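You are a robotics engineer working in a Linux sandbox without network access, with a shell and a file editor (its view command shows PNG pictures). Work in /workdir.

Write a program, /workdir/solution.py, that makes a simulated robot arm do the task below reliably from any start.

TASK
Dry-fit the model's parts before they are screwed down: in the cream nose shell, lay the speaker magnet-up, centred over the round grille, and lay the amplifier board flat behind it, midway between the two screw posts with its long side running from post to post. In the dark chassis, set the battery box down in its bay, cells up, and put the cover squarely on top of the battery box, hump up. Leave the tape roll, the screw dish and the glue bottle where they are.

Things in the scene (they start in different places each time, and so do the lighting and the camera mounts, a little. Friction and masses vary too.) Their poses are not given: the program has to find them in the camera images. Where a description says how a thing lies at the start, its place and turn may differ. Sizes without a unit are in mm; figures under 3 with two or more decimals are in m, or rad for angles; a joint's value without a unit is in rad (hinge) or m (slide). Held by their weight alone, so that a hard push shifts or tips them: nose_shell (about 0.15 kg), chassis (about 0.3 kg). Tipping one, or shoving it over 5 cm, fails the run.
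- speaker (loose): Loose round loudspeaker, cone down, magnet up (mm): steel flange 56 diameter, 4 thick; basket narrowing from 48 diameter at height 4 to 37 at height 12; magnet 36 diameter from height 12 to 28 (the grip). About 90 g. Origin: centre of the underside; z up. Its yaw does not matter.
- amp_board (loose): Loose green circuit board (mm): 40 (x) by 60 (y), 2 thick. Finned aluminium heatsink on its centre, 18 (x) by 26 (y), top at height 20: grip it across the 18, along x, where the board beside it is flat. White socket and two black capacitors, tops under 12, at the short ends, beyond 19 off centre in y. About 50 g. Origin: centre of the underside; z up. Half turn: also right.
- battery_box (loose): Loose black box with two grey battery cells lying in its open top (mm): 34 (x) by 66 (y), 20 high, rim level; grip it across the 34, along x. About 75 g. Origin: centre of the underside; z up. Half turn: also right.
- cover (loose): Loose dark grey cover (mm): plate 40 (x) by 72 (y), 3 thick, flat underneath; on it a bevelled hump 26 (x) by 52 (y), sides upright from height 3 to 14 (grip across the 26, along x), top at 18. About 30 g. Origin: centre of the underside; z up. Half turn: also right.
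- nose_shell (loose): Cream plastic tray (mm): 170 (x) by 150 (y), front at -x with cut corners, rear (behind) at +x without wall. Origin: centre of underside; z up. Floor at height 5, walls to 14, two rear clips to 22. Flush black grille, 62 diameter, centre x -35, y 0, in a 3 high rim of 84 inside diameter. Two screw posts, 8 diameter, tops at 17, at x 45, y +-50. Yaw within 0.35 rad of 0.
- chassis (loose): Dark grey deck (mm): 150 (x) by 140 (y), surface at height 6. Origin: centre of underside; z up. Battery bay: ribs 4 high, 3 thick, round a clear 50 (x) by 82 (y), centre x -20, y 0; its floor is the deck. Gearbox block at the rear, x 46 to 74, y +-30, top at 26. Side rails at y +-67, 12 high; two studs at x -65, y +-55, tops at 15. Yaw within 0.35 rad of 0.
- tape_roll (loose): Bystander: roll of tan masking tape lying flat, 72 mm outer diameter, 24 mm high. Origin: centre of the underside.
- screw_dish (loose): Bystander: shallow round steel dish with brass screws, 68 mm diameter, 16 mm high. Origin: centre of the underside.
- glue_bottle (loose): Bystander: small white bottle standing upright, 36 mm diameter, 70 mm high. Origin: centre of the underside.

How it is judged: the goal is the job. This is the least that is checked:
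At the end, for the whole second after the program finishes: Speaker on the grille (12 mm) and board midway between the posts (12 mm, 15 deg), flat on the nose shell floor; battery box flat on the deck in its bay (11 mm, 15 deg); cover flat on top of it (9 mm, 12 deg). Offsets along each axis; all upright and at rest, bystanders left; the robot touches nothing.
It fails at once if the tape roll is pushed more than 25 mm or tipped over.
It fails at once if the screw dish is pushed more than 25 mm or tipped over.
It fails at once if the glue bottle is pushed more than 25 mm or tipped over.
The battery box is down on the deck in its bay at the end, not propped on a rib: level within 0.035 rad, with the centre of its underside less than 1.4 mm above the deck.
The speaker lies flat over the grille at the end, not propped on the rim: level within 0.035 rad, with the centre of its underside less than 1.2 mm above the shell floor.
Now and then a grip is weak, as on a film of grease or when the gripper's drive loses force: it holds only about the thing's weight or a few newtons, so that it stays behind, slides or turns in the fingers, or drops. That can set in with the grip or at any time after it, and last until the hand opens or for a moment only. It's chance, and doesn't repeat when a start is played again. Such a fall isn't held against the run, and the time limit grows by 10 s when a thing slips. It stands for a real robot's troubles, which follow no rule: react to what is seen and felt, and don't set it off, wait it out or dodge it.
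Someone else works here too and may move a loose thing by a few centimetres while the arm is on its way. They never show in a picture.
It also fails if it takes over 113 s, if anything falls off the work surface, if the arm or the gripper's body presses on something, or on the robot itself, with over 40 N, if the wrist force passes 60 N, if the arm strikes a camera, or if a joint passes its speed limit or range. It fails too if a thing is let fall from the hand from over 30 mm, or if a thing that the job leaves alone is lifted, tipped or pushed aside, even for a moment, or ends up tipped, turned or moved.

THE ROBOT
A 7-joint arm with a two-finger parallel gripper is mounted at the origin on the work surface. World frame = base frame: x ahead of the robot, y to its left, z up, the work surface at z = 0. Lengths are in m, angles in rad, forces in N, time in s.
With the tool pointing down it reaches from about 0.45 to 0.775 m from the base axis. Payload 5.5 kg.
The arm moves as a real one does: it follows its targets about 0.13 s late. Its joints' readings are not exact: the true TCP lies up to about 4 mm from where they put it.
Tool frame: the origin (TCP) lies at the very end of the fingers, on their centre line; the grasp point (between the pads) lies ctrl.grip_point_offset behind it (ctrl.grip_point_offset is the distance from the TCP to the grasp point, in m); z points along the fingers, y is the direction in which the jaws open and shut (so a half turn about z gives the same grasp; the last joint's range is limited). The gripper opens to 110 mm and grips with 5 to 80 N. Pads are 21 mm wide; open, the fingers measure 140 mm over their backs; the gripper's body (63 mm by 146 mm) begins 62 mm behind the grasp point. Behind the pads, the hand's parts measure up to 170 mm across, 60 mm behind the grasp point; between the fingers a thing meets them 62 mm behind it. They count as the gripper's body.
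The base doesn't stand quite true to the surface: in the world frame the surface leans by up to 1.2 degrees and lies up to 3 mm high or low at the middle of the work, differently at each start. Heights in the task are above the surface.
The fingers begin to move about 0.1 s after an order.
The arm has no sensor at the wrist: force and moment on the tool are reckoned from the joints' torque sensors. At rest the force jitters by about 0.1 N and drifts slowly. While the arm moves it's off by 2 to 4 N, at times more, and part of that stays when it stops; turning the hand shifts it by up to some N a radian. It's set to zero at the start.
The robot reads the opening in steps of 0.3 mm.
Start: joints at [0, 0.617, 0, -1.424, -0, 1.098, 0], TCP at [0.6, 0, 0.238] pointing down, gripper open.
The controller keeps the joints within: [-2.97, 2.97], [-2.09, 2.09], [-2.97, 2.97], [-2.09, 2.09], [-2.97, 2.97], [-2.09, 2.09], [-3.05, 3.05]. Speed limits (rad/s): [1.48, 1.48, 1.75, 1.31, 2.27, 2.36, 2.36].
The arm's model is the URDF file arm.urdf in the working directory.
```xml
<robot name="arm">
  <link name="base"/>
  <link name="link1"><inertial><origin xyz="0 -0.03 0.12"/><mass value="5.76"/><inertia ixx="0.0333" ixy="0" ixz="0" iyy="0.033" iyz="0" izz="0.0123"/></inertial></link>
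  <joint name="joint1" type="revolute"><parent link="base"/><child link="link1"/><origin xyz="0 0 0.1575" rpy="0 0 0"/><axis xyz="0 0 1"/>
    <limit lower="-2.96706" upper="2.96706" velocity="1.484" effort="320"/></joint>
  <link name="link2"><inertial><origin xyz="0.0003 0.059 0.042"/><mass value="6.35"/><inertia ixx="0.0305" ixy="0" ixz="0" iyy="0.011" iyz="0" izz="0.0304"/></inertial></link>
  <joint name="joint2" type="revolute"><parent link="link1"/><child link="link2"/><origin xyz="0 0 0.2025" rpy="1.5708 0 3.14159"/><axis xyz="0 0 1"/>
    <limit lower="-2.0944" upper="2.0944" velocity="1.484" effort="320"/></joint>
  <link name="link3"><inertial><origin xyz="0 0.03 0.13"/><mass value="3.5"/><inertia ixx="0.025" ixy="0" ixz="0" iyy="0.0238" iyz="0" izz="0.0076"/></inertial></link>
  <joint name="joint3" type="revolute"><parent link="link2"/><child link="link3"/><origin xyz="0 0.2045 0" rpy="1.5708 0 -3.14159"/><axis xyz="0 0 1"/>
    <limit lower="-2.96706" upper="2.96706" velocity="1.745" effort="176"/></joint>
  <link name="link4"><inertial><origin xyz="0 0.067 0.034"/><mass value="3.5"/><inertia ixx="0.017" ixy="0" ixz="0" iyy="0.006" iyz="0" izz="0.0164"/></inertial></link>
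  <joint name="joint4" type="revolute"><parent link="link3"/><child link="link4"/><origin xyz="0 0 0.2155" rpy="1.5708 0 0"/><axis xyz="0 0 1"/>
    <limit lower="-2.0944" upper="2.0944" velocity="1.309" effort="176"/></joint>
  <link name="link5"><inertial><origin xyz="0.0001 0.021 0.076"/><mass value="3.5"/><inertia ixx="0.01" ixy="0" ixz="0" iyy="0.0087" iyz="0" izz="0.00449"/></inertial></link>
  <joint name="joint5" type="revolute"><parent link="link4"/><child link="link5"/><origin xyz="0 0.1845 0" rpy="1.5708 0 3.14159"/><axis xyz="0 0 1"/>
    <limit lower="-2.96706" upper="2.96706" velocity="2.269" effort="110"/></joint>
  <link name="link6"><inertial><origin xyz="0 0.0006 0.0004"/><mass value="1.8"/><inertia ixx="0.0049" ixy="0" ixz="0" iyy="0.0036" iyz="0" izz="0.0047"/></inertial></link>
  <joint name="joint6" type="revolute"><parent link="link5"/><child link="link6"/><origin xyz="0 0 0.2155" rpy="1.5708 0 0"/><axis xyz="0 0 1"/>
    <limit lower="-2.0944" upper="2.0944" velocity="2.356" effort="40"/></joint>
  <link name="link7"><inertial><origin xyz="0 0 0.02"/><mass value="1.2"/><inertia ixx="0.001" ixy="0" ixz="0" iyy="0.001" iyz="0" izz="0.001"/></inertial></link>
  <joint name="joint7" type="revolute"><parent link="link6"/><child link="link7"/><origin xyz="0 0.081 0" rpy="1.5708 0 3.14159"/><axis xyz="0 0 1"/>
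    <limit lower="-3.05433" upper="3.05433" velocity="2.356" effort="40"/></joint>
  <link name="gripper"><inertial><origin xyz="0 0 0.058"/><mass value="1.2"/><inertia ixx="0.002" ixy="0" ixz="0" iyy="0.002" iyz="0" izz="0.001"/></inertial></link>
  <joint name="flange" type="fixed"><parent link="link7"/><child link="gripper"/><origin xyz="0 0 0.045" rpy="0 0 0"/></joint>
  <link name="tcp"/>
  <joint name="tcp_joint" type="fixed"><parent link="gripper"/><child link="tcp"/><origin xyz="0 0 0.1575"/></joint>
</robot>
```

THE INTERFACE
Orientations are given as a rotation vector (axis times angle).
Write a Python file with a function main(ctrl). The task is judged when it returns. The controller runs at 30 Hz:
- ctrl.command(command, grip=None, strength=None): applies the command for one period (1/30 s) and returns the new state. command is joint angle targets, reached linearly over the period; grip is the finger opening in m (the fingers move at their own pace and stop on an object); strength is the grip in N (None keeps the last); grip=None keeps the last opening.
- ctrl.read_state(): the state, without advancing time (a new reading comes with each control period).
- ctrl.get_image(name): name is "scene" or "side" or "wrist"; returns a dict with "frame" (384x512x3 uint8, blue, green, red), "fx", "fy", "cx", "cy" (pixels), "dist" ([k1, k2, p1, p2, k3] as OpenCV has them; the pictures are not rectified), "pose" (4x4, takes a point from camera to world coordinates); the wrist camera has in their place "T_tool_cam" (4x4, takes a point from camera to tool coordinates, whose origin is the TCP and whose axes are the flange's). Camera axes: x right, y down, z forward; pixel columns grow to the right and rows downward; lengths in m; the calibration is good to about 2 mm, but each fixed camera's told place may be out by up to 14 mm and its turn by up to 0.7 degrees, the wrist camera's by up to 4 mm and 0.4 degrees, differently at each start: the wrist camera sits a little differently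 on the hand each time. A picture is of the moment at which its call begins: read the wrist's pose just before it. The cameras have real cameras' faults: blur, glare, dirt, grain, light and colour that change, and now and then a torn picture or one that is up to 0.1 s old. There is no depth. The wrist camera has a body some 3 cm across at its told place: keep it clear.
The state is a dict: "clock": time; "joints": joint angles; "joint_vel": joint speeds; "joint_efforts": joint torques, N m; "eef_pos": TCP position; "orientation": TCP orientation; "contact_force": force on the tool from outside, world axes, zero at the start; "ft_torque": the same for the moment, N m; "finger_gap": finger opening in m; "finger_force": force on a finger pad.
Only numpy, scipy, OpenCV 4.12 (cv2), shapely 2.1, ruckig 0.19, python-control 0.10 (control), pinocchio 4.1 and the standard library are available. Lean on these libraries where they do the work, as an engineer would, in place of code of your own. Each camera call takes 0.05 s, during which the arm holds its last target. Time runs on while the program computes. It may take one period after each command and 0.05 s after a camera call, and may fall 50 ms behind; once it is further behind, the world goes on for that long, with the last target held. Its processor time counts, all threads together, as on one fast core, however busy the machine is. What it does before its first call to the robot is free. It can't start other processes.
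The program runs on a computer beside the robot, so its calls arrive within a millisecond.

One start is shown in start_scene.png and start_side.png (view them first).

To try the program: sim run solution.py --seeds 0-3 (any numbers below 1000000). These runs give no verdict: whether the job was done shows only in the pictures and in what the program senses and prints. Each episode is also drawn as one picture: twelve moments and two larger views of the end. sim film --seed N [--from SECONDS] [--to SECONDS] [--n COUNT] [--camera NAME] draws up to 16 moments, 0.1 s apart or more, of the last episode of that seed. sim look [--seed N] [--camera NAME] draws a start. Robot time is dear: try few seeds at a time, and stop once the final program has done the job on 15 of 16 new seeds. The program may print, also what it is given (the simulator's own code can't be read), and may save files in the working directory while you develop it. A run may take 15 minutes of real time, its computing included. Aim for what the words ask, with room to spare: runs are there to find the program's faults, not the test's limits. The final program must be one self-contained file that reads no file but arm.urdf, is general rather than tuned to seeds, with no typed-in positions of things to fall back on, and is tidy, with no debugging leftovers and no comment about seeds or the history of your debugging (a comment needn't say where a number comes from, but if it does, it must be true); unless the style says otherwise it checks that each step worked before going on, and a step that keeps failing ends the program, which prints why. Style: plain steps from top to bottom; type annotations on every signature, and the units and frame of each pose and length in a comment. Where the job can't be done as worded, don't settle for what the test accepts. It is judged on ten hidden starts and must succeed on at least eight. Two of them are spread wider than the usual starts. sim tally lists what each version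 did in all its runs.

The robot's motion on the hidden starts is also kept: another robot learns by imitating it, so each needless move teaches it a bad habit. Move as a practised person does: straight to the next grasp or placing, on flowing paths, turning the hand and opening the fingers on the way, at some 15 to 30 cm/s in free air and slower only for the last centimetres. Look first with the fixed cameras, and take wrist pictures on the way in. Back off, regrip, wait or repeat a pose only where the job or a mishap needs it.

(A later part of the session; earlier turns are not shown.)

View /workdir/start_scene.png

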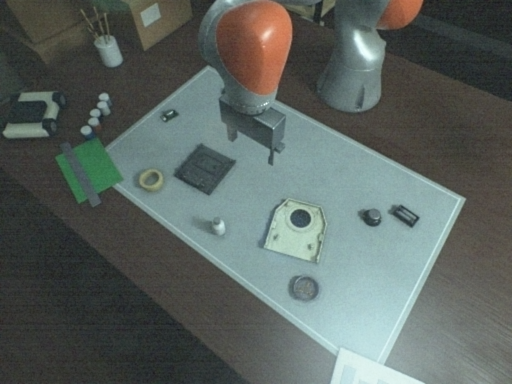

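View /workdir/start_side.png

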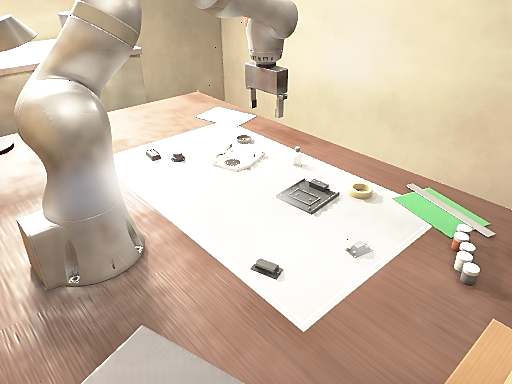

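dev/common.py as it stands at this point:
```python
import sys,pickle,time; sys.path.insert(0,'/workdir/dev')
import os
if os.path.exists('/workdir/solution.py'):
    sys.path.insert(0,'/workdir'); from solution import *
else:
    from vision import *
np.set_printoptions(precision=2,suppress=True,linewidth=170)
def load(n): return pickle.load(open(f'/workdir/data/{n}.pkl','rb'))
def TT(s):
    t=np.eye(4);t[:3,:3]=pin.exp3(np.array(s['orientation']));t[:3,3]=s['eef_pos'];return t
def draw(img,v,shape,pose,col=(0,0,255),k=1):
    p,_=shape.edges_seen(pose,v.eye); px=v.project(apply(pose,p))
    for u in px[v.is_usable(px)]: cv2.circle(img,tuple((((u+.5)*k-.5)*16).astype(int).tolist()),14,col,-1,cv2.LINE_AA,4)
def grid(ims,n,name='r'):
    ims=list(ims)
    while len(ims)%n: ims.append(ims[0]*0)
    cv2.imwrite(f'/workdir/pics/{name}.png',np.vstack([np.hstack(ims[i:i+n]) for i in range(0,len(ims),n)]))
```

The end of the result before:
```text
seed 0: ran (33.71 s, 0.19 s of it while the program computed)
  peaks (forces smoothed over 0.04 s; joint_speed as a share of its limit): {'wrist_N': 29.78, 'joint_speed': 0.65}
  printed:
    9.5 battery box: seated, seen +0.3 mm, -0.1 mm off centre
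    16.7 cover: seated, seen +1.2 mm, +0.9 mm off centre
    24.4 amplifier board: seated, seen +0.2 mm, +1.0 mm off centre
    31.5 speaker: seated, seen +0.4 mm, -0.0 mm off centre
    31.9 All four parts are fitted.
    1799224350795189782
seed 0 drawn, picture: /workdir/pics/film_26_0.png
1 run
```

```bash
cd /workdir; cat > dev/show.py <<'E'
from common import *
np.set_printoptions(precision=1)
log=load('r'+sys.argv[1]); t0,t1=(float(x) for x in sys.argv[2:4]) if len(sys.argv)>2 else (0,999); t=0
every=int(sys.argv[4]) if len(sys.argv)>4 else 1; n=0
for l in log:
    if l[0]=='cmd': t=l[3]['clock']
    if not t0<=t<=t1: continue
    if l[0]=='cmd':
        s=l[3]; n+=1
        if every and n%every==0: print('%.2f'%t,s['eef_pos']*1000,'yaw %.0f'%np.degrees(yaw_of(TT(s)@TOOL_DOWN)),'F',s['contact_force'],'gap %.1f ff %.1f'%(s['finger_gap']*1e3,s['finger_force']))
    elif l[0]=='loc': print('   %.2f LOC'%t,l[1],None if l[3] is None else (l[3][:3,3]*1000,np.degrees([yaw_of(l[3]),lean_of(l[3])])),'%.0fms'%(l[6]*1e3))
    elif l[0]=='hand': print('   HAND',(np.linalg.inv(l[1])@l[2])[:3,3]*1000,np.degrees(pin.log3((np.linalg.inv(l[1])@l[2])[:3,:3])),'%.2f %.2f'%l[3:5])
    elif l[0]=='msg': print('   MSG',l[2])
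E
python3 dev/show.py 0 0 10.5; python3 dev/show.py 0 10.5 40 0
```

View /workdir/pics/film_26_0.png

```text
0.29 [600.    0.  237.5] yaw 0 F [ 0.  -0.1 -0. ] gap 110.5 ff 0.0
0.33 [600.    0.  237.5] yaw 0 F [-0.1 -0.   0.2] gap 110.5 ff 0.0
0.36 [600.1   0.1 237.4] yaw 0 F [-0.2 -0.3  0.4] gap 110.5 ff 0.0
0.39 [600.2   0.2 237.2] yaw 0 F [-0.3 -0.4  0.9] gap 105.8 ff 0.0
0.42 [600.4   0.4 236.7] yaw 0 F [-0.4 -0.8  1.2] gap 96.3 ff 0.0
0.46 [600.8   1.  235.6] yaw 0 F [-1.  -1.6  1.5] gap 84.4 ff 0.0
0.49 [601.3   2.  233.8] yaw 1 F [-0.7 -1.3  1.4] gap 71.5 ff 0.0
0.53 [601.8   3.4 231.2] yaw 1 F [-0.8 -1.8  1.7] gap 62.7 ff 0.0
0.56 [602.4   5.6 227.6] yaw 2 F [-0.9 -1.8  1.8] gap 58.3 ff 0.0
0.59 [602.9   8.3 222.9] yaw 3 F [-0.6 -1.1  0.1] gap 56.3 ff 0.0
0.62 [603.5  11.8 217.6] yaw 4 F [-0.4 -2.2  1.3] gap 54.9 ff 0.0
0.66 [603.9  16.  211.6] yaw 5 F [-0.6 -1.5  1.6] gap 54.6 ff 0.0
0.69 [604.4  20.9 205.2] yaw 6 F [-1.6 -1.2  0.3] gap 54.2 ff 0.0
0.72 [604.7  26.5 198.4] yaw 7 F [-0.7 -0.9 -0.6] gap 54.2 ff 0.0
0.76 [605.   32.9 191.6] yaw 8 F [-1.3 -1.2 -1.2] gap 53.9 ff 0.0
0.79 [605.2  39.9 184.9] yaw 9 F [-1.3 -0.  -0.3] gap 53.9 ff 0.0
0.82 [605.2  47.4 178.4] yaw 10 F [-1.2 -0.4 -0.3] gap 53.9 ff 0.0
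0.86 [605.   55.3 172.2] yaw 12 F [-0.8 -1.6 -0.5] gap 53.9 ff 0.0
0.89 [604.8  63.6 166.4] yaw 13 F [-1.7 -0.2 -1.7] gap 53.9 ff 0.0
0.93 [604.4  72.  160.9] yaw 14 F [-1.3 -0.4 -1.4] gap 53.9 ff 0.0
0.96 [603.9  80.5 155.9] yaw 16 F [-1.7 -0.1 -1.5] gap 53.9 ff 0.0
0.99 [603.3  89.1 151.3] yaw 17 F [-0.9  0.5 -1.4] gap 53.9 ff 0.0
1.02 [602.5  97.7 146.9] yaw 19 F [-1.2  0.3 -0.8] gap 53.9 ff 0.0
1.06 [601.7 106.3 142.8] yaw 20 F [-2.5  0.  -0.7] gap 53.9 ff 0.0
1.09 [600.7 114.9 139. ] yaw 21 F [-2.9 -0.6 -0.7] gap 53.9 ff 0.0
1.12 [599.6 123.5 135.4] yaw 23 F [-2.7  0.  -0.9] gap 53.9 ff 0.0
1.16 [598.4 132.1 131.9] yaw 24 F [-3.1 -0.6 -0.3] gap 53.9 ff 0.0
1.19 [597.  140.7 128.5] yaw 25 F [-3.   0.5 -0.5] gap 53.9 ff 0.0
1.23 [595.5 149.3 125.2] yaw 27 F [-2.5 -2.  -0.1] gap 53.9 ff 0.0
   1.23 LOC battery box None 48ms
1.31 [591.1 171.4 116.8] yaw 30 F [-6.   3.  -0.6] gap 53.9 ff 0.0
1.34 [589.4 178.7 114.1] yaw 32 F [-3.8 -3.   0.9] gap 53.9 ff 0.0
1.38 [587.7 186.5 111.2] yaw 33 F [-4.5 -1.  -0.9] gap 53.9 ff 0.0
1.41 [585.7 194.5 108.1] yaw 34 F [-4.4  0.8 -0.4] gap 53.9 ff 0.0
   1.41 LOC battery box None 48ms
1.49 [580.7 213.3 100. ] yaw 37 F [-6.1  2.5 -1.5] gap 53.9 ff 0.0
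1.52 [579.3 218.7  97.2] yaw 38 F [-4.9 -0.8  1.6] gap 53.9 ff 0.0
1.56 [578.  223.9  93.9] yaw 40 F [-5.9  0.1  0.5] gap 53.9 ff 0.0
1.59 [576.6 228.6  90.1] yaw 40 F [-6.   0.9  1.1] gap 53.9 ff 0.0
   1.59 LOC battery box None 64ms
1.68 [574.2 237.7  79.4] yaw 42 F [-6.4  2.  -2. ] gap 53.9 ff 0.0
1.71 [573.6 239.9  75.5] yaw 43 F [-6.   0.4  0.1] gap 53.9 ff 0.0
1.74 [573.3 241.5  71.6] yaw 43 F [-4.6  0.7 -1.3] gap 53.9 ff 0.0
1.77 [573.1 242.6  68. ] yaw 44 F [-5.   0.7 -2.5] gap 53.9 ff 0.0
   1.77 LOC battery box (array([582.3, 250.6, -11.7]), array([136.6,   0.4])) 44ms
1.86 [572.8 243.9  61.7] yaw 44 F [-5.  -0.6 -2.5] gap 53.9 ff 0.0
1.89 [572.8 244.2  60.9] yaw 44 F [-5.  -0.4 -3.3] gap 53.9 ff 0.0
1.93 [572.8 244.4  61.1] yaw 44 F [-4.8 -0.6 -3.5] gap 53.9 ff 0.0
1.96 [573.  244.6  62.6] yaw 45 F [-5.1 -0.3 -4.4] gap 53.9 ff 0.0
   1.96 LOC battery box (array([583.5, 251.1,  -7.2]), array([136.5,   0.3])) 56ms
2.04 [574.5 245.6  71. ] yaw 45 F [-4.6  0.6 -2.2] gap 53.9 ff 0.0
2.08 [575.  245.9  75. ] yaw 45 F [-6.5 -0.7 -5.4] gap 53.9 ff 0.0
2.11 [575.6 246.3  80.2] yaw 45 F [-6.2 -0.2 -4.6] gap 53.9 ff 0.0
2.14 [576.3 246.7  86.4] yaw 45 F [-5.6  0.  -5. ] gap 53.9 ff 0.0
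   2.14 LOC battery box (array([585.8, 251.8,   2.6]), array([136.6,   0.5])) 57ms
2.23 [578.2 247.8 104.2] yaw 46 F [-6.1  0.   0.6] gap 53.9 ff 0.0
2.26 [578.6 248.1 110.4] yaw 46 F [-7.5 -0.7 -3.4] gap 53.9 ff 0.0
2.29 [579.1 248.3 117.3] yaw 46 F [-7.5  0.1 -1.9] gap 53.9 ff 0.0
2.33 [579.7 248.6 124.7] yaw 46 F [-6.2 -0.8 -2.4] gap 53.9 ff 0.0
   2.33 LOC battery box (array([582.4, 250.6, -15.3]), array([136.5,   0.8])) 68ms
2.41 [581.3 249.4 143.9] yaw 46 F [-5.7 -0.4  0.5] gap 53.9 ff 0.0
2.44 [581.7 249.6 150.3] yaw 46 F [-6.4 -0.7 -2.9] gap 53.9 ff 0.0
2.48 [582.  249.8 157.1] yaw 46 F [-6.  -1.  -1.5] gap 53.9 ff 0.0
2.51 [582.3 250.  163.8] yaw 46 F [-5.5 -1.5 -1.2] gap 53.9 ff 0.0
   2.51 LOC battery box (array([582. , 250.6, -18.4]), array([136.6,   0.4])) 68ms
2.59 [582.9 250.3 178.2] yaw 46 F [-4.9 -0.5  1.9] gap 53.9 ff 0.0
2.62 [583.  250.4 181.9] yaw 46 F [-5.3 -1.   0.3] gap 53.9 ff 0.0
2.66 [582.9 250.4 184.7] yaw 46 F [-5.3 -1.   0.9] gap 53.9 ff 0.0
2.69 [582.9 250.4 186.5] yaw 46 F [-5.7 -1.1  1.4] gap 53.9 ff 0.0
   2.69 LOC battery box (array([585.9, 252.4,   6. ]), array([136.6,   0.1])) 48ms
2.77 [582.8 250.4 186.3] yaw 46 F [-6.1 -1.1 -0. ] gap 53.9 ff 0.0
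2.81 [582.9 250.5 184.8] yaw 46 F [-5.7 -1.2  2.4] gap 53.9 ff 0.0
2.84 [582.9 250.5 181.9] yaw 46 F [-5.8 -1.4  2.1] gap 53.9 ff 0.0
2.88 [582.9 250.5 177.6] yaw 46 F [-6.2 -1.4  2.5] gap 53.9 ff 0.0
   2.88 LOC battery box (array([586.2, 252.4,   6.2]), array([136.6,   0. ])) 55ms
2.96 [582.7 250.5 162.7] yaw 46 F [-6.1 -1.  -0.9] gap 53.9 ff 0.0
2.99 [582.7 250.5 157.1] yaw 46 F [-5.7 -0.2  2.3] gap 53.9 ff 0.0
3.02 [582.9 250.6 150.5] yaw 46 F [-5.3 -0.9  0.2] gap 53.9 ff 0.0
3.06 [582.9 250.6 143.3] yaw 46 F [-4.2 -0.5  0.4] gap 53.9 ff 0.0
   3.06 LOC battery box (array([585.6, 252. ,   2.1]), array([136.4,   0.5])) 48ms
3.14 [583.1 250.7 124.3] yaw 46 F [-6.8 -2.8 -3.2] gap 53.9 ff 0.0
3.17 [583.2 250.8 117.9] yaw 46 F [-5.7 -1.3  1.5] gap 53.9 ff 0.0
3.21 [583.5 250.9 111. ] yaw 46 F [-5.7 -1.5 -0.1] gap 53.9 ff 0.0
3.24 [583.6 251.  103.9] yaw 46 F [-6.  -1.4  0.5] gap 53.9 ff 0.0
   3.24 LOC battery box (array([585.9, 252. ,   3. ]), array([136.5,   0.3])) 52ms
3.33 [583.7 251.   87.8] yaw 46 F [-7.  -1.1 -2.7] gap 53.9 ff 0.0
3.36 [583.8 251.1  83.1] yaw 46 F [-7.1 -1.5  0.1] gap 53.9 ff 0.0
3.39 [583.9 251.2  78.5] yaw 46 F [-6.7 -1.1 -0.1] gap 53.9 ff 0.0
3.42 [584.1 251.2  74.1] yaw 46 F [-7.1 -1.4  0. ] gap 53.9 ff 0.0
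   3.42 LOC battery box (array([585.7, 251.5,   3.9]), array([136.6,   0.2])) 50ms
3.51 [584.3 251.3  63.1] yaw 46 F [-7.6 -0.  -1.1] gap 53.9 ff 0.0
3.54 [584.4 251.4  59.5] yaw 46 F [-7.1  0.2  0.5] gap 53.9 ff 0.0
3.58 [584.5 251.4  55.8] yaw 46 F [-7.2 -0.  -0.6] gap 53.9 ff 0.0
3.61 [584.6 251.4  52.3] yaw 46 F [-7.1 -0.8 -1.3] gap 53.9 ff 0.0
   3.61 LOC battery box (array([585.9, 251.5,   4.9]), array([136.7,   0.1])) 52ms
3.69 [584.7 251.4  44.2] yaw 46 F [-7.1 -0.8 -2. ] gap 53.9 ff 0.0
3.73 [584.8 251.4  41.7] yaw 46 F [-6.4 -0.9 -0.7] gap 53.9 ff 0.0
3.76 [584.9 251.4  39.2] yaw 46 F [-6.4 -0.5 -1.2] gap 53.9 ff 0.0
3.79 [585.  251.5  36.8] yaw 46 F [-6.5 -1.1 -0.9] gap 53.9 ff 0.0
   3.79 LOC battery box (array([586.1, 251.5,   5.8]), array([136.7,   0.2])) 44ms
3.88 [585.1 251.5  31.5] yaw 47 F [-6.9 -1.5 -1.1] gap 53.9 ff 0.0
3.91 [585.1 251.5  30. ] yaw 47 F [-6.2 -1.1 -0. ] gap 53.9 ff 0.0
3.94 [585.2 251.5  28.3] yaw 47 F [-6.8 -0.8 -0.5] gap 53.9 ff 0.0
3.98 [585.3 251.5  26.7] yaw 47 F [-6.7 -1.  -0.6] gap 53.9 ff 0.0
4.01 [585.3 251.5  25.3] yaw 47 F [-6.9 -0.5 -0.3] gap 53.9 ff 0.0
4.04 [585.4 251.5  24. ] yaw 47 F [-6.9 -0.2 -0.2] gap 53.9 ff 0.0
4.08 [585.5 251.5  22.8] yaw 47 F [-6.9 -0.  -0.1] gap 53.9 ff 0.0
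4.11 [585.5 251.5  21.7] yaw 47 F [-6.6 -0.2 -0.1] gap 53.9 ff 0.0
4.14 [585.6 251.5  20.7] yaw 47 F [-6.5 -0.3 -0.1] gap 53.9 ff 0.0
4.17 [585.7 251.5  19.7] yaw 47 F [-6.5 -0.  -0.2] gap 53.9 ff 0.0
4.21 [585.7 251.5  18.7] yaw 47 F [-6.3  0.  -0.3] gap 53.9 ff 0.0
4.24 [585.8 251.5  17.8] yaw 47 F [-6.  -0.4  0.1] gap 53.9 ff 0.0
4.28 [585.8 251.5  17. ] yaw 47 F [-5.8 -0.3 -0.2] gap 53.9 ff 0.0
4.31 [585.8 251.5  16.2] yaw 47 F [-5.7 -0.5 -0.8] gap 53.9 ff 0.0
4.34 [585.9 251.5  15.4] yaw 47 F [-6.3 -0.4 -0.9] gap 53.9 ff 0.0
4.38 [585.9 251.5  14.6] yaw 47 F [-6.3 -0.6 -1.2] gap 53.9 ff 0.0
4.41 [586.  251.5  14. ] yaw 47 F [-6.5 -0.5 -1.6] gap 53.9 ff 0.0
4.44 [586.  251.5  13.6] yaw 47 F [-6.2 -0.6 -1.5] gap 53.9 ff 0.0
4.47 [586.  251.5  13.3] yaw 47 F [-6.2 -0.6 -1.1] gap 53.9 ff 0.0
4.51 [586.  251.5  13.1] yaw 47 F [-6.2 -0.8 -0.9] gap 53.9 ff 0.0
4.54 [586.  251.5  13. ] yaw 47 F [-6.3 -0.7 -0.8] gap 53.9 ff 0.0
4.58 [586.1 251.5  13. ] yaw 47 F [-6.2 -0.7 -0.8] gap 49.2 ff 0.0
4.61 [586.1 251.5  12.9] yaw 47 F [-6.4 -0.7 -0.7] gap 39.7 ff 0.0
4.64 [586.1 251.5  12.9] yaw 47 F [-6.5 -1.   0.2] gap 33.9 ff 20.0
4.67 [586.1 251.5  12.9] yaw 47 F [-6.7 -0.9  0.2] gap 33.9 ff 20.0
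4.71 [586.1 251.5  12.9] yaw 47 F [-6.7 -0.9  0.5] gap 33.9 ff 20.0
4.74 [586.1 251.5  12.9] yaw 47 F [-6.7 -0.9  0.4] gap 33.9 ff 20.0
4.78 [586.1 251.5  12.9] yaw 47 F [-6.6 -0.9 -0.2] gap 33.9 ff 20.0
4.81 [586.1 251.5  13. ] yaw 47 F [-6.4 -0.8 -1.8] gap 33.9 ff 20.0
4.84 [586.  251.5  13.2] yaw 47 F [-6.2 -0.7 -2. ] gap 33.9 ff 20.0
4.88 [586.  251.5  13.7] yaw 47 F [-6.3 -0.8 -2.9] gap 33.9 ff 20.0
4.91 [585.9 251.5  14.8] yaw 47 F [-6.3 -0.7 -3.6] gap 33.9 ff 20.0
4.94 [585.9 251.5  16.5] yaw 47 F [-6.6 -0.3 -4.2] gap 33.9 ff 20.0
4.97 [585.9 251.4  19.2] yaw 47 F [-6.9 -0.8 -5. ] gap 33.9 ff 20.0
5.01 [585.8 251.4  22.8] yaw 47 F [-6.9 -0.8 -4.9] gap 33.9 ff 20.0
5.04 [585.9 251.4  27.4] yaw 47 F [-6.  -1.1 -3.5] gap 33.9 ff 20.0
5.08 [585.9 251.5  32.8] yaw 47 F [-6.2 -1.7 -3. ] gap 33.9 ff 20.0
5.11 [586.  251.5  38.9] yaw 47 F [-6.9 -1.1 -2.9] gap 33.9 ff 20.0
5.14 [586.  251.5  45.4] yaw 47 F [-6.3 -1.5 -3.1] gap 33.9 ff 20.0
5.17 [586.  251.3  52.3] yaw 47 F [-7.2 -1.2 -1.3] gap 33.9 ff 20.0
5.21 [586.  251.   59.3] yaw 46 F [-7.1 -0.8 -1. ] gap 33.9 ff 20.0
5.24 [585.8 250.3  66.3] yaw 46 F [-6.2  0.2 -1.5] gap 33.9 ff 20.0
5.28 [585.7 249.1  73.2] yaw 46 F [-6.5  0.1 -0.7] gap 33.9 ff 20.0
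5.31 [585.6 247.4  79.7] yaw 45 F [-5.3  0.9 -1.2] gap 33.9 ff 20.0
5.34 [585.7 245.   85.5] yaw 44 F [-6.8  1.7 -0.5] gap 33.9 ff 20.0
5.38 [586.  242.   90.5] yaw 43 F [-6.5  1.8  0.8] gap 33.9 ff 20.0
5.41 [586.5 238.3  94.7] yaw 42 F [-6.   1.3  1. ] gap 33.9 ff 20.0
5.44 [587.2 233.9  97.8] yaw 40 F [-5.9  0.1  0.9] gap 33.9 ff 20.0
5.47 [588.1 228.7 100.1] yaw 38 F [-5.8  1.6  0.3] gap 33.9 ff 20.0
5.51 [589.3 222.9 101.6] yaw 36 F [-5.2  1.3 -1. ] gap 33.9 ff 20.0
5.54 [590.6 216.4 102.6] yaw 34 F [-4.9  1.1 -1.1] gap 33.9 ff 20.0
5.58 [592.  209.3 103.2] yaw 32 F [-4.6  1.6 -1. ] gap 33.9 ff 20.0
5.61 [593.4 201.7 103.5] yaw 30 F [-5.1  1.9 -0.8] gap 33.9 ff 20.0
5.64 [595.  193.8 103.7] yaw 28 F [-4.5  1.3 -1.5] gap 33.9 ff 20.0
5.67 [596.5 185.6 103.8] yaw 26 F [-3.4  0.4 -1.1] gap 33.9 ff 20.0
5.71 [597.9 177.2 103.9] yaw 24 F [-2.3  0.1 -1.6] gap 33.9 ff 20.0
5.74 [599.3 168.7 103.9] yaw 21 F [-2.6  1.  -0.4] gap 33.9 ff 20.0
5.78 [600.5 160.2 104. ] yaw 19 F [-3.3  1.5 -1.6] gap 33.9 ff 20.0
5.81 [601.7 151.6 104. ] yaw 17 F [-3.   2.4 -2. ] gap 33.9 ff 20.0
5.84 [602.7 142.9 104. ] yaw 15 F [-1.4  1.5 -1.4] gap 33.9 ff 20.0
5.88 [603.6 134.3 104. ] yaw 12 F [-1.   1.1 -1.6] gap 33.9 ff 20.0
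5.91 [604.4 125.6 104. ] yaw 10 F [-1.6  0.3 -0.9] gap 33.9 ff 20.0
5.94 [605.1 116.9 104. ] yaw 8 F [-0.7 -0.  -2. ] gap 33.9 ff 20.0
5.97 [605.7 108.2 104. ] yaw 5 F [-1.   0.9 -0.4] gap 33.9 ff 20.0
6.01 [606.1  99.5 104. ] yaw 3 F [-0.6  2.  -2.1] gap 33.9 ff 20.0
6.04 [606.4  90.8 104. ] yaw 1 F [-0.9  1.  -1.3] gap 33.9 ff 20.0
6.08 [606.6  82.1 104. ] yaw -1 F [-0.1  1.9 -2.2] gap 33.9 ff 20.0
6.11 [606.6  73.4 104. ] yaw -4 F [-0.1  1.6 -2. ] gap 33.9 ff 20.0
6.14 [606.6  64.7 104. ] yaw -6 F [ 0.8  0.7 -1.2] gap 33.9 ff 20.0
6.17 [606.4  55.9 104. ] yaw -8 F [ 1.2  0.9 -0.9] gap 33.9 ff 20.0
6.21 [606.1  47.2 104. ] yaw -11 F [ 1.9 -0.5 -1.4] gap 33.9 ff 20.0
6.24 [605.6  38.5 104. ] yaw -13 F [ 1.  -0.1 -2.2] gap 33.9 ff 20.0
6.28 [605.1  29.8 104. ] yaw -15 F [ 1.9  0.9 -1.7] gap 33.9 ff 20.0
6.31 [604.4  21.1 104. ] yaw -18 F [ 1.6  0.9 -1.1] gap 33.9 ff 20.0
6.34 [603.6  12.5 104. ] yaw -20 F [ 2.9  0.8 -1.5] gap 33.9 ff 20.0
6.38 [602.6   3.8 104. ] yaw -22 F [ 3.5  0.  -1.1] gap 33.9 ff 20.0
6.41 [601.5  -4.9 104. ] yaw -25 F [ 2.7 -1.  -1. ] gap 33.9 ff 20.0
6.44 [600.3 -13.5 104. ] yaw -27 F [ 2.9 -0.4 -1.3] gap 33.9 ff 20.0
6.47 [599.  -22.1 104. ] yaw -29 F [ 2.9 -0.2 -0.8] gap 33.9 ff 20.0
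6.51 [597.6 -30.7 104. ] yaw -32 F [ 2.7 -1.1 -1. ] gap 33.9 ff 20.0
6.54 [596.  -39.3 104. ] yaw -34 F [ 3.4 -1.2 -1.3] gap 33.9 ff 20.0
6.58 [594.3 -47.9 104. ] yaw -36 F [ 3.8 -0.6 -1.2] gap 33.9 ff 20.0
6.61 [592.5 -56.4 104. ] yaw -39 F [ 3.7 -1.5 -1.4] gap 33.9 ff 20.0
6.64 [590.5 -64.9 104. ] yaw -41 F [ 3.8 -1.2 -1. ] gap 33.9 ff 20.0
6.67 [588.5 -73.4 104. ] yaw -43 F [ 3.7 -0.9 -1.2] gap 33.9 ff 20.0
6.71 [586.3 -81.8 104. ] yaw -46 F [ 5.2 -1.3 -1.7] gap 33.9 ff 20.0
6.74 [583.9 -90.2 104. ] yaw -48 F [ 4.1 -1.1 -1.3] gap 33.9 ff 20.0
   HAND [0.2 0.9 2.6] [0.5 0.  0. ] 0.61 0.49
   6.74 LOC chassis None 44ms
6.83 [ 577.4 -111.9  104. ] yaw -54 F [ 4.  -6.4 -1.7] gap 33.9 ff 20.0
6.86 [ 575. -119.  104.] yaw -56 F [ 5.5 -0.6 -1.6] gap 33.9 ff 20.0
6.89 [ 572.3 -126.5  104. ] yaw -59 F [ 5.2 -2.6 -0.3] gap 33.9 ff 20.0
6.92 [ 569.4 -134.3  103.9] yaw -61 F [ 5.3 -3.5 -0.2] gap 33.9 ff 20.0
   HAND [-0.3  0.6  1.2] [ 1.1 -0.1 -0.2] 0.60 0.54
   6.92 LOC chassis None 44ms
7.01 [ 562.  -152.1  102.7] yaw -67 F [ 3.6 -8.6 -1.7] gap 33.9 ff 20.0
7.04 [ 559.7 -157.2  101.7] yaw -69 F [ 5.3 -5.6  0.4] gap 33.9 ff 20.0
7.08 [ 557.4 -162.1   99.9] yaw -71 F [ 5.  -5.7  0.7] gap 33.9 ff 20.0
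7.11 [ 555.1 -166.5   97.4] yaw -72 F [ 4.1 -5.9  1.4] gap 33.9 ff 20.0
   HAND [0.2 1.3 3.5] [ 0.5  0.  -0. ] 0.68 0.48
   7.11 LOC chassis None 52ms
7.19 [ 550.2 -175.    88.3] yaw -76 F [ 4.4 -6.9 -2. ] gap 33.9 ff 20.0
7.22 [ 548.9 -177.    84.7] yaw -77 F [ 5.8 -6.7  0.2] gap 33.9 ff 20.0
7.26 [ 547.9 -178.5   80.7] yaw -78 F [ 5.8 -7.  -1.8] gap 33.9 ff 20.0
7.29 [ 547.1 -179.5   76.7] yaw -79 F [ 5.4 -7.8 -2.2] gap 33.9 ff 20.0
   HAND [0.2 1.2 3.5] [0.5 0.1 0. ] 0.68 0.48
   7.29 LOC chassis (array([ 575.6, -178.6,    0.6]), array([9.3, 0.3])) 48ms
7.38 [ 545.6 -180.6   69. ] yaw -79 F [ 5.3 -7.6 -3.3] gap 33.9 ff 20.0
7.41 [ 545.3 -180.5   67.4] yaw -79 F [ 5.3 -8.  -3.5] gap 33.9 ff 20.0
7.44 [ 545.3 -180.2   66.9] yaw -79 F [ 5.4 -7.9 -3.9] gap 33.9 ff 20.0
7.47 [ 545.4 -179.8   67.5] yaw -78 F [ 5.9 -7.8 -5. ] gap 33.9 ff 20.0
   HAND [0.  0.1 0.2] [0. 0. 0.] 0.68 0.48
   7.47 LOC chassis (array([ 576.1, -178.9,    3.2]), array([9.2, 0.2])) 43ms
7.56 [ 546.9 -178.8   73.9] yaw -78 F [ 7.  -6.  -2.2] gap 33.9 ff 20.0
7.59 [ 547.5 -178.5   77.3] yaw -78 F [ 5.9 -5.6 -5.7] gap 33.9 ff 20.0
7.62 [ 548.1 -178.4   82.1] yaw -78 F [ 6.3 -5.6 -4.7] gap 33.9 ff 20.0
7.66 [ 548.7 -178.5   87.9] yaw -78 F [ 6.8 -6.  -4. ] gap 33.9 ff 20.0
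   HAND [0.  0.  0.1] [-0.1  0.   0. ] 0.69 0.48
   7.66 LOC chassis (array([ 575.4, -178.9,   -1.4]), array([9. , 0.6])) 44ms
7.74 [ 550.1 -178.8  104. ] yaw -79 F [ 6.9 -5.9 -0. ] gap 33.9 ff 20.0
7.78 [ 550.3 -178.8  109.2] yaw -79 F [ 6.  -5.2 -2.5] gap 33.9 ff 20.0
7.81 [ 550.5 -178.9  114.3] yaw -79 F [ 5.9 -6.2 -1. ] gap 33.9 ff 20.0
7.84 [ 550.8 -179.   118.9] yaw -79 F [ 5.8 -6.4  0.5] gap 33.9 ff 20.0
   HAND [ 0.  -0.1  0.1] [-0.2  0.   0. ] 0.65 0.48
   7.84 LOC chassis (array([ 576. , -178.8,    0.2]), array([9. , 0.2])) 51ms
7.92 [ 551.4 -179.2  126.6] yaw -79 F [ 6.2 -6.6  0.2] gap 33.9 ff 20.0
7.96 [ 551.6 -179.2  127.9] yaw -79 F [ 5.6 -6.7  0.8] gap 33.9 ff 20.0
7.99 [ 551.8 -179.3  128. ] yaw -79 F [ 5.7 -6.8  0.7] gap 33.9 ff 20.0
8.03 [ 552.1 -179.4  126.9] yaw -80 F [ 5.3 -6.4  2. ] gap 33.9 ff 20.0
   HAND [ 0.  -0.1  0. ] [-0.2  0.   0. ] 0.65 0.48
   8.03 LOC chassis (array([ 576.1, -178.6,    2.3]), array([9. , 1.2])) 54ms
8.11 [ 552.5 -179.5  119.1] yaw -80 F [ 5.4 -5.8 -0.4] gap 33.9 ff 20.0
8.14 [ 552.7 -179.6  115.1] yaw -80 F [ 5.6 -6.1  3.1] gap 33.9 ff 20.0
8.18 [ 553.1 -179.7  109.8] yaw -80 F [ 5.7 -6.7  1.2] gap 33.9 ff 20.0
8.21 [ 553.3 -179.8  103.5] yaw -80 F [ 4.6 -7.   2.1] gap 33.9 ff 20.0
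   HAND [ 0. -0.  0.] [-0.1  0.   0. ] 0.67 0.48
   8.21 LOC chassis (array([ 576.1, -178.3,   -1. ]), array([9.1, 1.4])) 52ms
8.29 [ 553.5 -179.8   86. ] yaw -80 F [ 3.8 -6.9 -2.3] gap 33.9 ff 20.0
8.32 [ 553.6 -179.8   80.3] yaw -80 F [ 4.8 -7.9  1.1] gap 33.9 ff 20.0
8.36 [ 553.8 -179.9   74.7] yaw -80 F [ 5.3 -7.7 -1.3] gap 33.9 ff 20.0
8.39 [ 553.9 -179.9   69.5] yaw -80 F [ 4.3 -6.9 -1.6] gap 33.9 ff 20.0
   HAND [0.  0.1 0.3] [-0.2  0.   0. ] 0.68 0.48
   8.39 LOC chassis (array([ 576. , -178.5,   -0.3]), array([9. , 1.7])) 57ms
8.47 [ 554.1 -179.9   59.6] yaw -80 F [ 5.4 -7.  -2.2] gap 33.9 ff 20.0
8.51 [ 554.2 -179.9   56.9] yaw -80 F [ 5.8 -6.3 -0.7] gap 33.9 ff 20.0
8.54 [ 554.4 -180.    54.3] yaw -80 F [ 5.6 -6.3 -0.5] gap 33.9 ff 20.0
8.57 [ 554.6 -180.    51.6] yaw -80 F [ 5.1 -6.6  0.1] gap 33.9 ff 20.0
   HAND [0.  0.  0.3] [-0.2  0.   0. ] 0.65 0.48
   8.57 LOC chassis (array([ 576.1, -179.1,    1.8]), array([9. , 0.3])) 52ms
8.66 [ 554.8 -180.    44.2] yaw -80 F [ 4.4 -7.  -1.7] gap 33.9 ff 20.0
8.69 [ 554.9 -180.1   41.8] yaw -81 F [ 5.  -7.  -0.4] gap 33.9 ff 20.0
8.72 [ 555.  -180.1   39.2] yaw -81 F [ 5.3 -7.  -0.9] gap 33.9 ff 20.0
8.76 [ 555.  -180.2   36.8] yaw -81 F [ 5.6 -6.6 -1.3] gap 33.9 ff 20.0
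   HAND [0.  0.  0.6] [-0.5  0.   0. ] 0.61 0.48
   8.76 LOC chassis (array([ 576. , -179.1,    1.9]), array([9. , 0.5])) 44ms
8.84 [ 555.2 -180.3   31.4] yaw -81 F [ 5.  -6.4 -1.5] gap 33.9 ff 20.0
8.88 [ 555.3 -180.3   29.7] yaw -81 F [ 5.3 -6.4 -0.8] gap 33.9 ff 20.0
8.91 [ 555.4 -180.4   28. ] yaw -81 F [ 5.5 -6.7 -1.1] gap 33.9 ff 20.0
8.94 [ 555.4 -180.4   26.4] yaw -81 F [ 4.8 -6.8 -1.1] gap 33.9 ff 20.0
8.97 [ 555.5 -180.4   24.9] yaw -81 F [ 5.1 -7.5 -0.9] gap 33.9 ff 20.0
9.01 [ 555.6 -180.5   23.6] yaw -81 F [ 4.5 -7.5 -0.7] gap 33.9 ff 20.0
9.04 [ 555.6 -180.5   22.4] yaw -81 F [ 4.5 -7.6 -1. ] gap 33.9 ff 20.0
9.07 [ 555.7 -180.5   21.3] yaw -81 F [ 4.3 -7.9 -0.9] gap 33.9 ff 20.0
9.11 [ 555.7 -180.6   20.2] yaw -81 F [ 4.3 -7.8 -1.2] gap 33.9 ff 20.0
9.14 [ 555.8 -180.6   19.2] yaw -81 F [ 4.5 -7.4 -0.9] gap 33.9 ff 20.0
9.18 [ 555.8 -180.6   18.2] yaw -81 F [ 4.6 -7.3 -0.6] gap 33.9 ff 20.0
9.21 [ 555.8 -180.7   17.3] yaw -81 F [ 4.6 -7.6 -0.5] gap 33.9 ff 20.0
9.24 [ 555.9 -180.7   16.4] yaw -81 F [ 4.4 -7.4 -0.3] gap 33.9 ff 20.0
9.28 [ 555.9 -180.7   15.6] yaw -81 F [ 4.5 -7.2  0.3] gap 33.9 ff 20.0
9.31 [ 556.  -180.7   14.7] yaw -81 F [ 4.7 -7.6 -0. ] gap 33.9 ff 20.0
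9.34 [ 556.  -180.8   13.9] yaw -81 F [ 3.9 -8.3  9. ] gap 33.9 ff 20.0
9.38 [ 556.2 -180.9   13.4] yaw -81 F [-0.7 -5.4 39.5] gap 33.9 ff 20.0
9.41 [ 556.4 -180.9   13.4] yaw -81 F [ 0.8 -5.8 27.5] gap 33.9 ff 20.0
9.44 [ 556.4 -180.9   13.5] yaw -81 F [ 3.9 -6.8  9.2] gap 33.9 ff 20.0
9.47 [ 556.3 -180.9   13.5] yaw -81 F [ 5.2 -7.3 -0.2] gap 38.6 ff 0.0
9.51 [ 556.2 -180.9   13.6] yaw -81 F [ 5.1 -7.2 -0.2] gap 46.1 ff 0.0
9.54 [ 556.2 -180.9   13.7] yaw -81 F [ 5.2 -7.3 -0. ] gap 50.2 ff 0.0
   9.54 LOC battery box (array([ 556.6, -182.2,   10.1]), array([-171.1,    1. ])) 40ms
   MSG battery box: seated, seen +0.3 mm, -0.1 mm off centre
9.62 [ 556.2 -180.9   13.8] yaw -81 F [ 5.2 -7.3  0.1] gap 53.2 ff 0.0
9.66 [ 556.2 -180.9   13.9] yaw -81 F [ 5.1 -7.5 -0.1] gap 53.6 ff 0.0
9.69 [ 556.2 -180.9   13.9] yaw -81 F [ 5.2 -7.5 -0.3] gap 53.9 ff 0.0
9.72 [ 556.1 -180.8   14.2] yaw -81 F [ 5.2 -7.6 -0.8] gap 53.9 ff 0.0
9.76 [ 556.1 -180.8   14.7] yaw -81 F [ 5.3 -7.7 -1.4] gap 53.9 ff 0.0
9.79 [ 556.  -180.8   15.8] yaw -81 F [ 5.  -7.7 -1.9] gap 53.9 ff 0.0
9.82 [ 556.  -180.8   17.6] yaw -81 F [ 5.6 -7.7 -2.1] gap 53.9 ff 0.0
9.86 [ 556.  -180.8   20.3] yaw -81 F [ 5.3 -7.2 -2.2] gap 53.9 ff 0.0
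9.89 [ 556.  -180.8   23.9] yaw -81 F [ 4.8 -8.  -1.8] gap 53.9 ff 0.0
9.93 [ 556.  -180.8   28.4] yaw -81 F [ 5.4 -7.8 -1. ] gap 53.9 ff 0.0
9.96 [ 556.  -180.8   33.8] yaw -81 F [ 4.9 -8.6 -1.4] gap 53.9 ff 0.0
9.99 [ 556.1 -180.8   39.9] yaw -81 F [ 4.4 -8.2 -1.7] gap 53.9 ff 0.0
10.03 [ 556.2 -180.9   46.5] yaw -81 F [ 3.9 -7.  -2.2] gap 53.9 ff 0.0
10.06 [ 556.3 -181.    53.3] yaw -81 F [ 5.  -5.9 -1. ] gap 50.5 ff 0.0
10.09 [ 556.5 -181.4   60.3] yaw -81 F [ 4.9 -5.1 -0.3] gap 48.1 ff 0.0
10.12 [ 556.9 -182.1   67.3] yaw -81 F [ 5.7 -4.2  0. ] gap 47.1 ff 0.0
10.16 [ 557.6 -183.3   74.1] yaw -80 F [ 5.4 -4.9  0.5] gap 46.4 ff 0.0
10.19 [ 558.5 -185.2   80.5] yaw -80 F [ 4.9 -5.2  0.6] gap 46.1 ff 0.0
10.22 [ 559.8 -187.7   86.2] yaw -79 F [ 4.8 -5.7  0.1] gap 46.1 ff 0.0
10.26 [ 561.3 -191.1   91.2] yaw -79 F [ 4.8 -5.6  1.1] gap 46.1 ff 0.0
10.29 [ 562.9 -195.3   95.2] yaw -78 F [ 5.5 -4.9  1. ] gap 46.1 ff 0.0
10.32 [ 564.5 -200.2   98.3] yaw -77 F [ 5.5 -4.4  1.9] gap 46.1 ff 0.0
10.36 [ 566.1 -205.9  100.5] yaw -76 F [ 5.3 -5.1  2. ] gap 46.1 ff 0.0
10.39 [ 567.5 -212.4  101.9] yaw -75 F [ 5.2 -3.5 -0.1] gap 46.1 ff 0.0
10.43 [ 568.7 -219.5  102.9] yaw -74 F [ 6.  -3.7  0.4] gap 46.1 ff 0.0
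10.46 [ 569.6 -227.2  103.4] yaw -73 F [ 6.1 -3.4 -0.9] gap 46.1 ff 0.0
10.49 [ 570.4 -235.5  103.8] yaw -72 F [ 5.  -2.5 -0.6] gap 46.1 ff 0.0
   10.49 LOC cover None 51ms
   10.68 LOC cover None 55ms
   10.86 LOC cover (array([ 591.1, -327. ,   -4.5]), array([25.3,  0.8])) 44ms
   11.04 LOC cover (array([ 592. , -328.7,   -0.3]), array([25.1,  0.5])) 51ms
   11.22 LOC cover (array([ 591.3, -327.6,   -1.3]), array([25.6,  0.4])) 59ms
   11.41 LOC cover (array([ 591.6, -328. ,   -3.5]), array([25.5,  0.6])) 59ms
   11.59 LOC cover (array([ 592.1, -328.3,   -1.1]), array([25.2,  0.3])) 48ms
   11.78 LOC cover (array([ 592.2, -328.5,    0.6]), array([25.2,  0.3])) 44ms
   11.96 LOC cover (array([ 592.3, -328.9,   -1.2]), array([25.2,  0.2])) 48ms
   12.14 LOC cover (array([ 592. , -328.6,    0.4]), array([25.2,  0.2])) 44ms
   12.32 LOC cover (array([ 592. , -328.9,    0.7]), array([25.2,  0.1])) 51ms
   12.51 LOC cover (array([ 591.9, -328.9,    0.5]), array([25.2,  0.6])) 48ms
   HAND [ 0.  -0.  -0.4] [-0.3  0.  -0. ] 0.53 0.56
   14.36 LOC chassis None 36ms
   HAND [ 0.   0.3 -1. ] [ 3.2  0.  -0.1] 0.53 0.56
   14.54 LOC chassis (array([ 577.5, -187. ,    1.5]), array([9. , 0.2])) 40ms
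   HAND [ 0.1 -1.1 -0.5] [0.2 0.1 0. ] 0.56 0.53
   14.72 LOC chassis (array([ 575.3, -175. ,   -0.1]), array([8.3, 0.8])) 43ms
   HAND [ 0.1  0.8 -1.2] [ 4.1  0.  -0.1] 0.53 0.57
   14.91 LOC chassis (array([ 575.9, -178.6,    1. ]), array([9. , 1.4])) 44ms
   HAND [ 0.1 -1.1 -0.6] [0.2 0.1 0.1] 0.57 0.53
   15.09 LOC chassis (array([ 575.8, -178.7,    2. ]), array([9. , 1.3])) 44ms
   HAND [ 0.1  0.6 -1.3] [ 3.8  0.1 -0. ] 0.55 0.57
   15.28 LOC chassis (array([ 575.9, -178.7,    2.1]), array([9. , 0.5])) 48ms
   HAND [ 0.1  0.8 -1.4] [ 4.4  0.1 -0. ] 0.54 0.58
   15.46 LOC chassis (array([ 576.1, -178.5,    1.4]), array([9. , 1.6])) 43ms
   HAND [ 0.  -1.7  0.7] [-3.5  0.1  0. ] 0.57 0.54
   15.64 LOC chassis (array([ 576.2, -178.7,    0.8]), array([9.1, 1.4])) 44ms
   HAND [0.1 0.9 1. ] [ 0.7 -0.1 -0.2] 0.52 0.59
   15.82 LOC chassis (array([ 575.8, -178.6,    2. ]), array([9. , 1.4])) 49ms
   HAND [ 0.  -1.4  0.7] [-3.1  0.1  0. ] 0.56 0.55
   16.01 LOC chassis (array([ 576.1, -179.1,    2.4]), array([9. , 0.4])) 40ms
   16.73 LOC cover (array([ 555.7, -183.3,   34. ]), array([-170.1,    4.2])) 44ms
   MSG cover: seated, seen +1.2 mm, +0.9 mm off centre
   17.88 LOC amplifier board (array([ 383.7, -230.1,  -11.3]), array([63.1,  0.2])) 40ms
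   18.06 LOC amplifier board (array([ 376.4, -231.9,  -26.1]), array([66.8,  0.1])) 39ms
   18.24 LOC amplifier board (array([ 380.7, -228.6,  -23.5]), array([67.2,  0.2])) 45ms
   18.43 LOC amplifier board (array([ 387.8, -234.3,   -0.1]), array([67.3,  0.2])) 46ms
   18.61 LOC amplifier board (array([ 388.3, -234.6,    1.3]), array([67. ,  0.2])) 44ms
   18.79 LOC amplifier board (array([ 387.7, -234.1,   -1.4]), array([67. ,  0.2])) 40ms
   18.98 LOC amplifier board (array([ 388.2, -234.2,   -0.6]), array([67. ,  0.4])) 36ms
   19.16 LOC amplifier board (array([ 388.3, -234.3,    1.1]), array([67.1,  0.2])) 51ms
   19.34 LOC amplifier board (array([ 387.9, -234.3,    1. ]), array([66.8,  0.2])) 35ms
   19.52 LOC amplifier board (array([ 388.1, -234.4,    0.9]), array([67. ,  0.5])) 52ms
   19.71 LOC amplifier board (array([ 387.9, -234.4,    0.6]), array([66.9,  0.7])) 43ms
   HAND [-0.1  0.9 -1.8] [3.9 0.  0. ] 0.78 0.44
   22.46 LOC nose shell (array([676.8,  83.1,   5.7]), array([-19.2,   0.1])) 39ms
   HAND [-0.1  0.7 -1.9] [3.4 0.  0. ] 0.78 0.43
   22.64 LOC nose shell (array([675.1,  77.3,   6.8]), array([-19.4,   0.1])) 44ms
   HAND [0.  0.1 0. ] [0.1 0.  0. ] 0.79 0.44
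   22.82 LOC nose shell (array([678.3,  84. ,   6.1]), array([-19.3,   0.6])) 56ms
   HAND [-0.  -0.1 -0.2] [-0.1  0.   0. ] 0.78 0.43
   23.01 LOC nose shell (array([676.9,  81.7,   3.7]), array([-19.5,   0.1])) 44ms
   HAND [-0.  -0.1  1.2] [-1.9  0.   0. ] 0.78 0.43
   23.19 LOC nose shell (array([676.5,  82.3,   8.8]), array([-19.6,   0.5])) 44ms
   HAND [-0.  -0.2 -0.2] [-0.1  0.   0. ] 0.75 0.43
   23.38 LOC nose shell (array([676.7,  82.4,   7. ]), array([-19.4,   1.2])) 46ms
   HAND [-0.  -0.2 -0.3] [-0.1  0.   0. ] 0.71 0.43
   23.56 LOC nose shell (array([676.7,  82.4,   7. ]), array([-19.4,   0.8])) 43ms
   24.38 LOC amplifier board (array([719.7,  68.3,  10.6]), array([160.3,   1.5])) 36ms
   MSG amplifier board: seated, seen +0.2 mm, +1.0 mm off centre
   25.76 LOC speaker (array([486.5, 234.8,  12. ]), array([-6.2,  0.2])) 20ms
   25.94 LOC speaker (array([492. , 231.8,   8.3]), array([-5.2,  0.1])) 20ms
   26.12 LOC speaker (array([492.5, 231.3,   8.7]), array([-7. ,  0.3])) 24ms
   26.31 LOC speaker (array([490.6, 231.9,   7. ]), array([-8.3,  0.1])) 20ms
   26.49 LOC speaker (array([489.5, 231.3,   6.6]), array([-3.8,  0.2])) 20ms
   26.68 LOC speaker (array([490.6, 231.6,   6.5]), array([0.6, 0.4])) 24ms
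   26.86 LOC speaker (array([490.7, 231.8,   6.7]), array([1.3, 0.1])) 20ms
   27.04 LOC speaker (array([490.8, 231.7,   7.1]), array([-0.3,  0.7])) 20ms
   27.23 LOC speaker (array([490.8, 231.6,   7. ]), array([-1.5,  0.7])) 28ms
   HAND [-0.2  0.7  1.8] [ 0.3 -0.  -0. ] 0.63 0.75
   29.07 LOC nose shell None 44ms
   HAND [-0.1  0.7  2. ] [ 0.1 -0.  -0. ] 0.59 0.75
   29.26 LOC nose shell None 39ms
   HAND [-0.1  0.2 -0. ] [ 1. -0. -0.] 0.54 0.75
   29.44 LOC nose shell (array([678.7,  79. ,   3.2]), array([-19.9,   0.7])) 40ms
   HAND [-0.   0.2 -0.1] [ 1.1 -0.1 -0. ] 0.55 0.75
   29.62 LOC nose shell (array([676.7,  81.4,   6.4]), array([-19.5,   0.6])) 42ms
   HAND [-0.   0.2 -0.1] [ 1.1 -0.1  0. ] 0.55 0.75
   29.81 LOC nose shell (array([676.6,  81.8,   6.6]), array([-19.5,   1. ])) 44ms
   HAND [-0.   0.1 -0.2] [ 1.2 -0.1 -0. ] 0.54 0.75
   29.99 LOC nose shell (array([676.5,  81.8,   6.6]), array([-19.5,   0.8])) 43ms
   HAND [-0.   0.2 -0.1] [ 1.1 -0.1  0. ] 0.54 0.75
   30.18 LOC nose shell (array([676.6,  81.6,   7.4]), array([-19.6,   0.2])) 47ms
   HAND [-0.   0.3 -0.2] [ 1.8 -0.1  0. ] 0.56 0.75
   30.36 LOC nose shell (array([676.8,  81.8,   7.8]), array([-19.6,   0.2])) 36ms
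   HAND [-0.1  0.3 -0. ] [ 1.2 -0.1  0. ] 0.54 0.75
   30.54 LOC nose shell (array([676.7,  81.8,   6.9]), array([-19.6,   0.2])) 49ms
   HAND [0.1 1.  2.3] [ 1.1 -0.  -0. ] 0.50 0.73
   30.73 LOC nose shell (array([676.8,  81.8,   7. ]), array([-19.6,   0.1])) 48ms
   31.54 LOC speaker (array([644.2,  93.4,  10.5]), array([-11.8,   0.9])) 24ms
   MSG speaker: seated, seen +0.4 mm, -0.0 mm off centre
   MSG All four parts are fitted.
```

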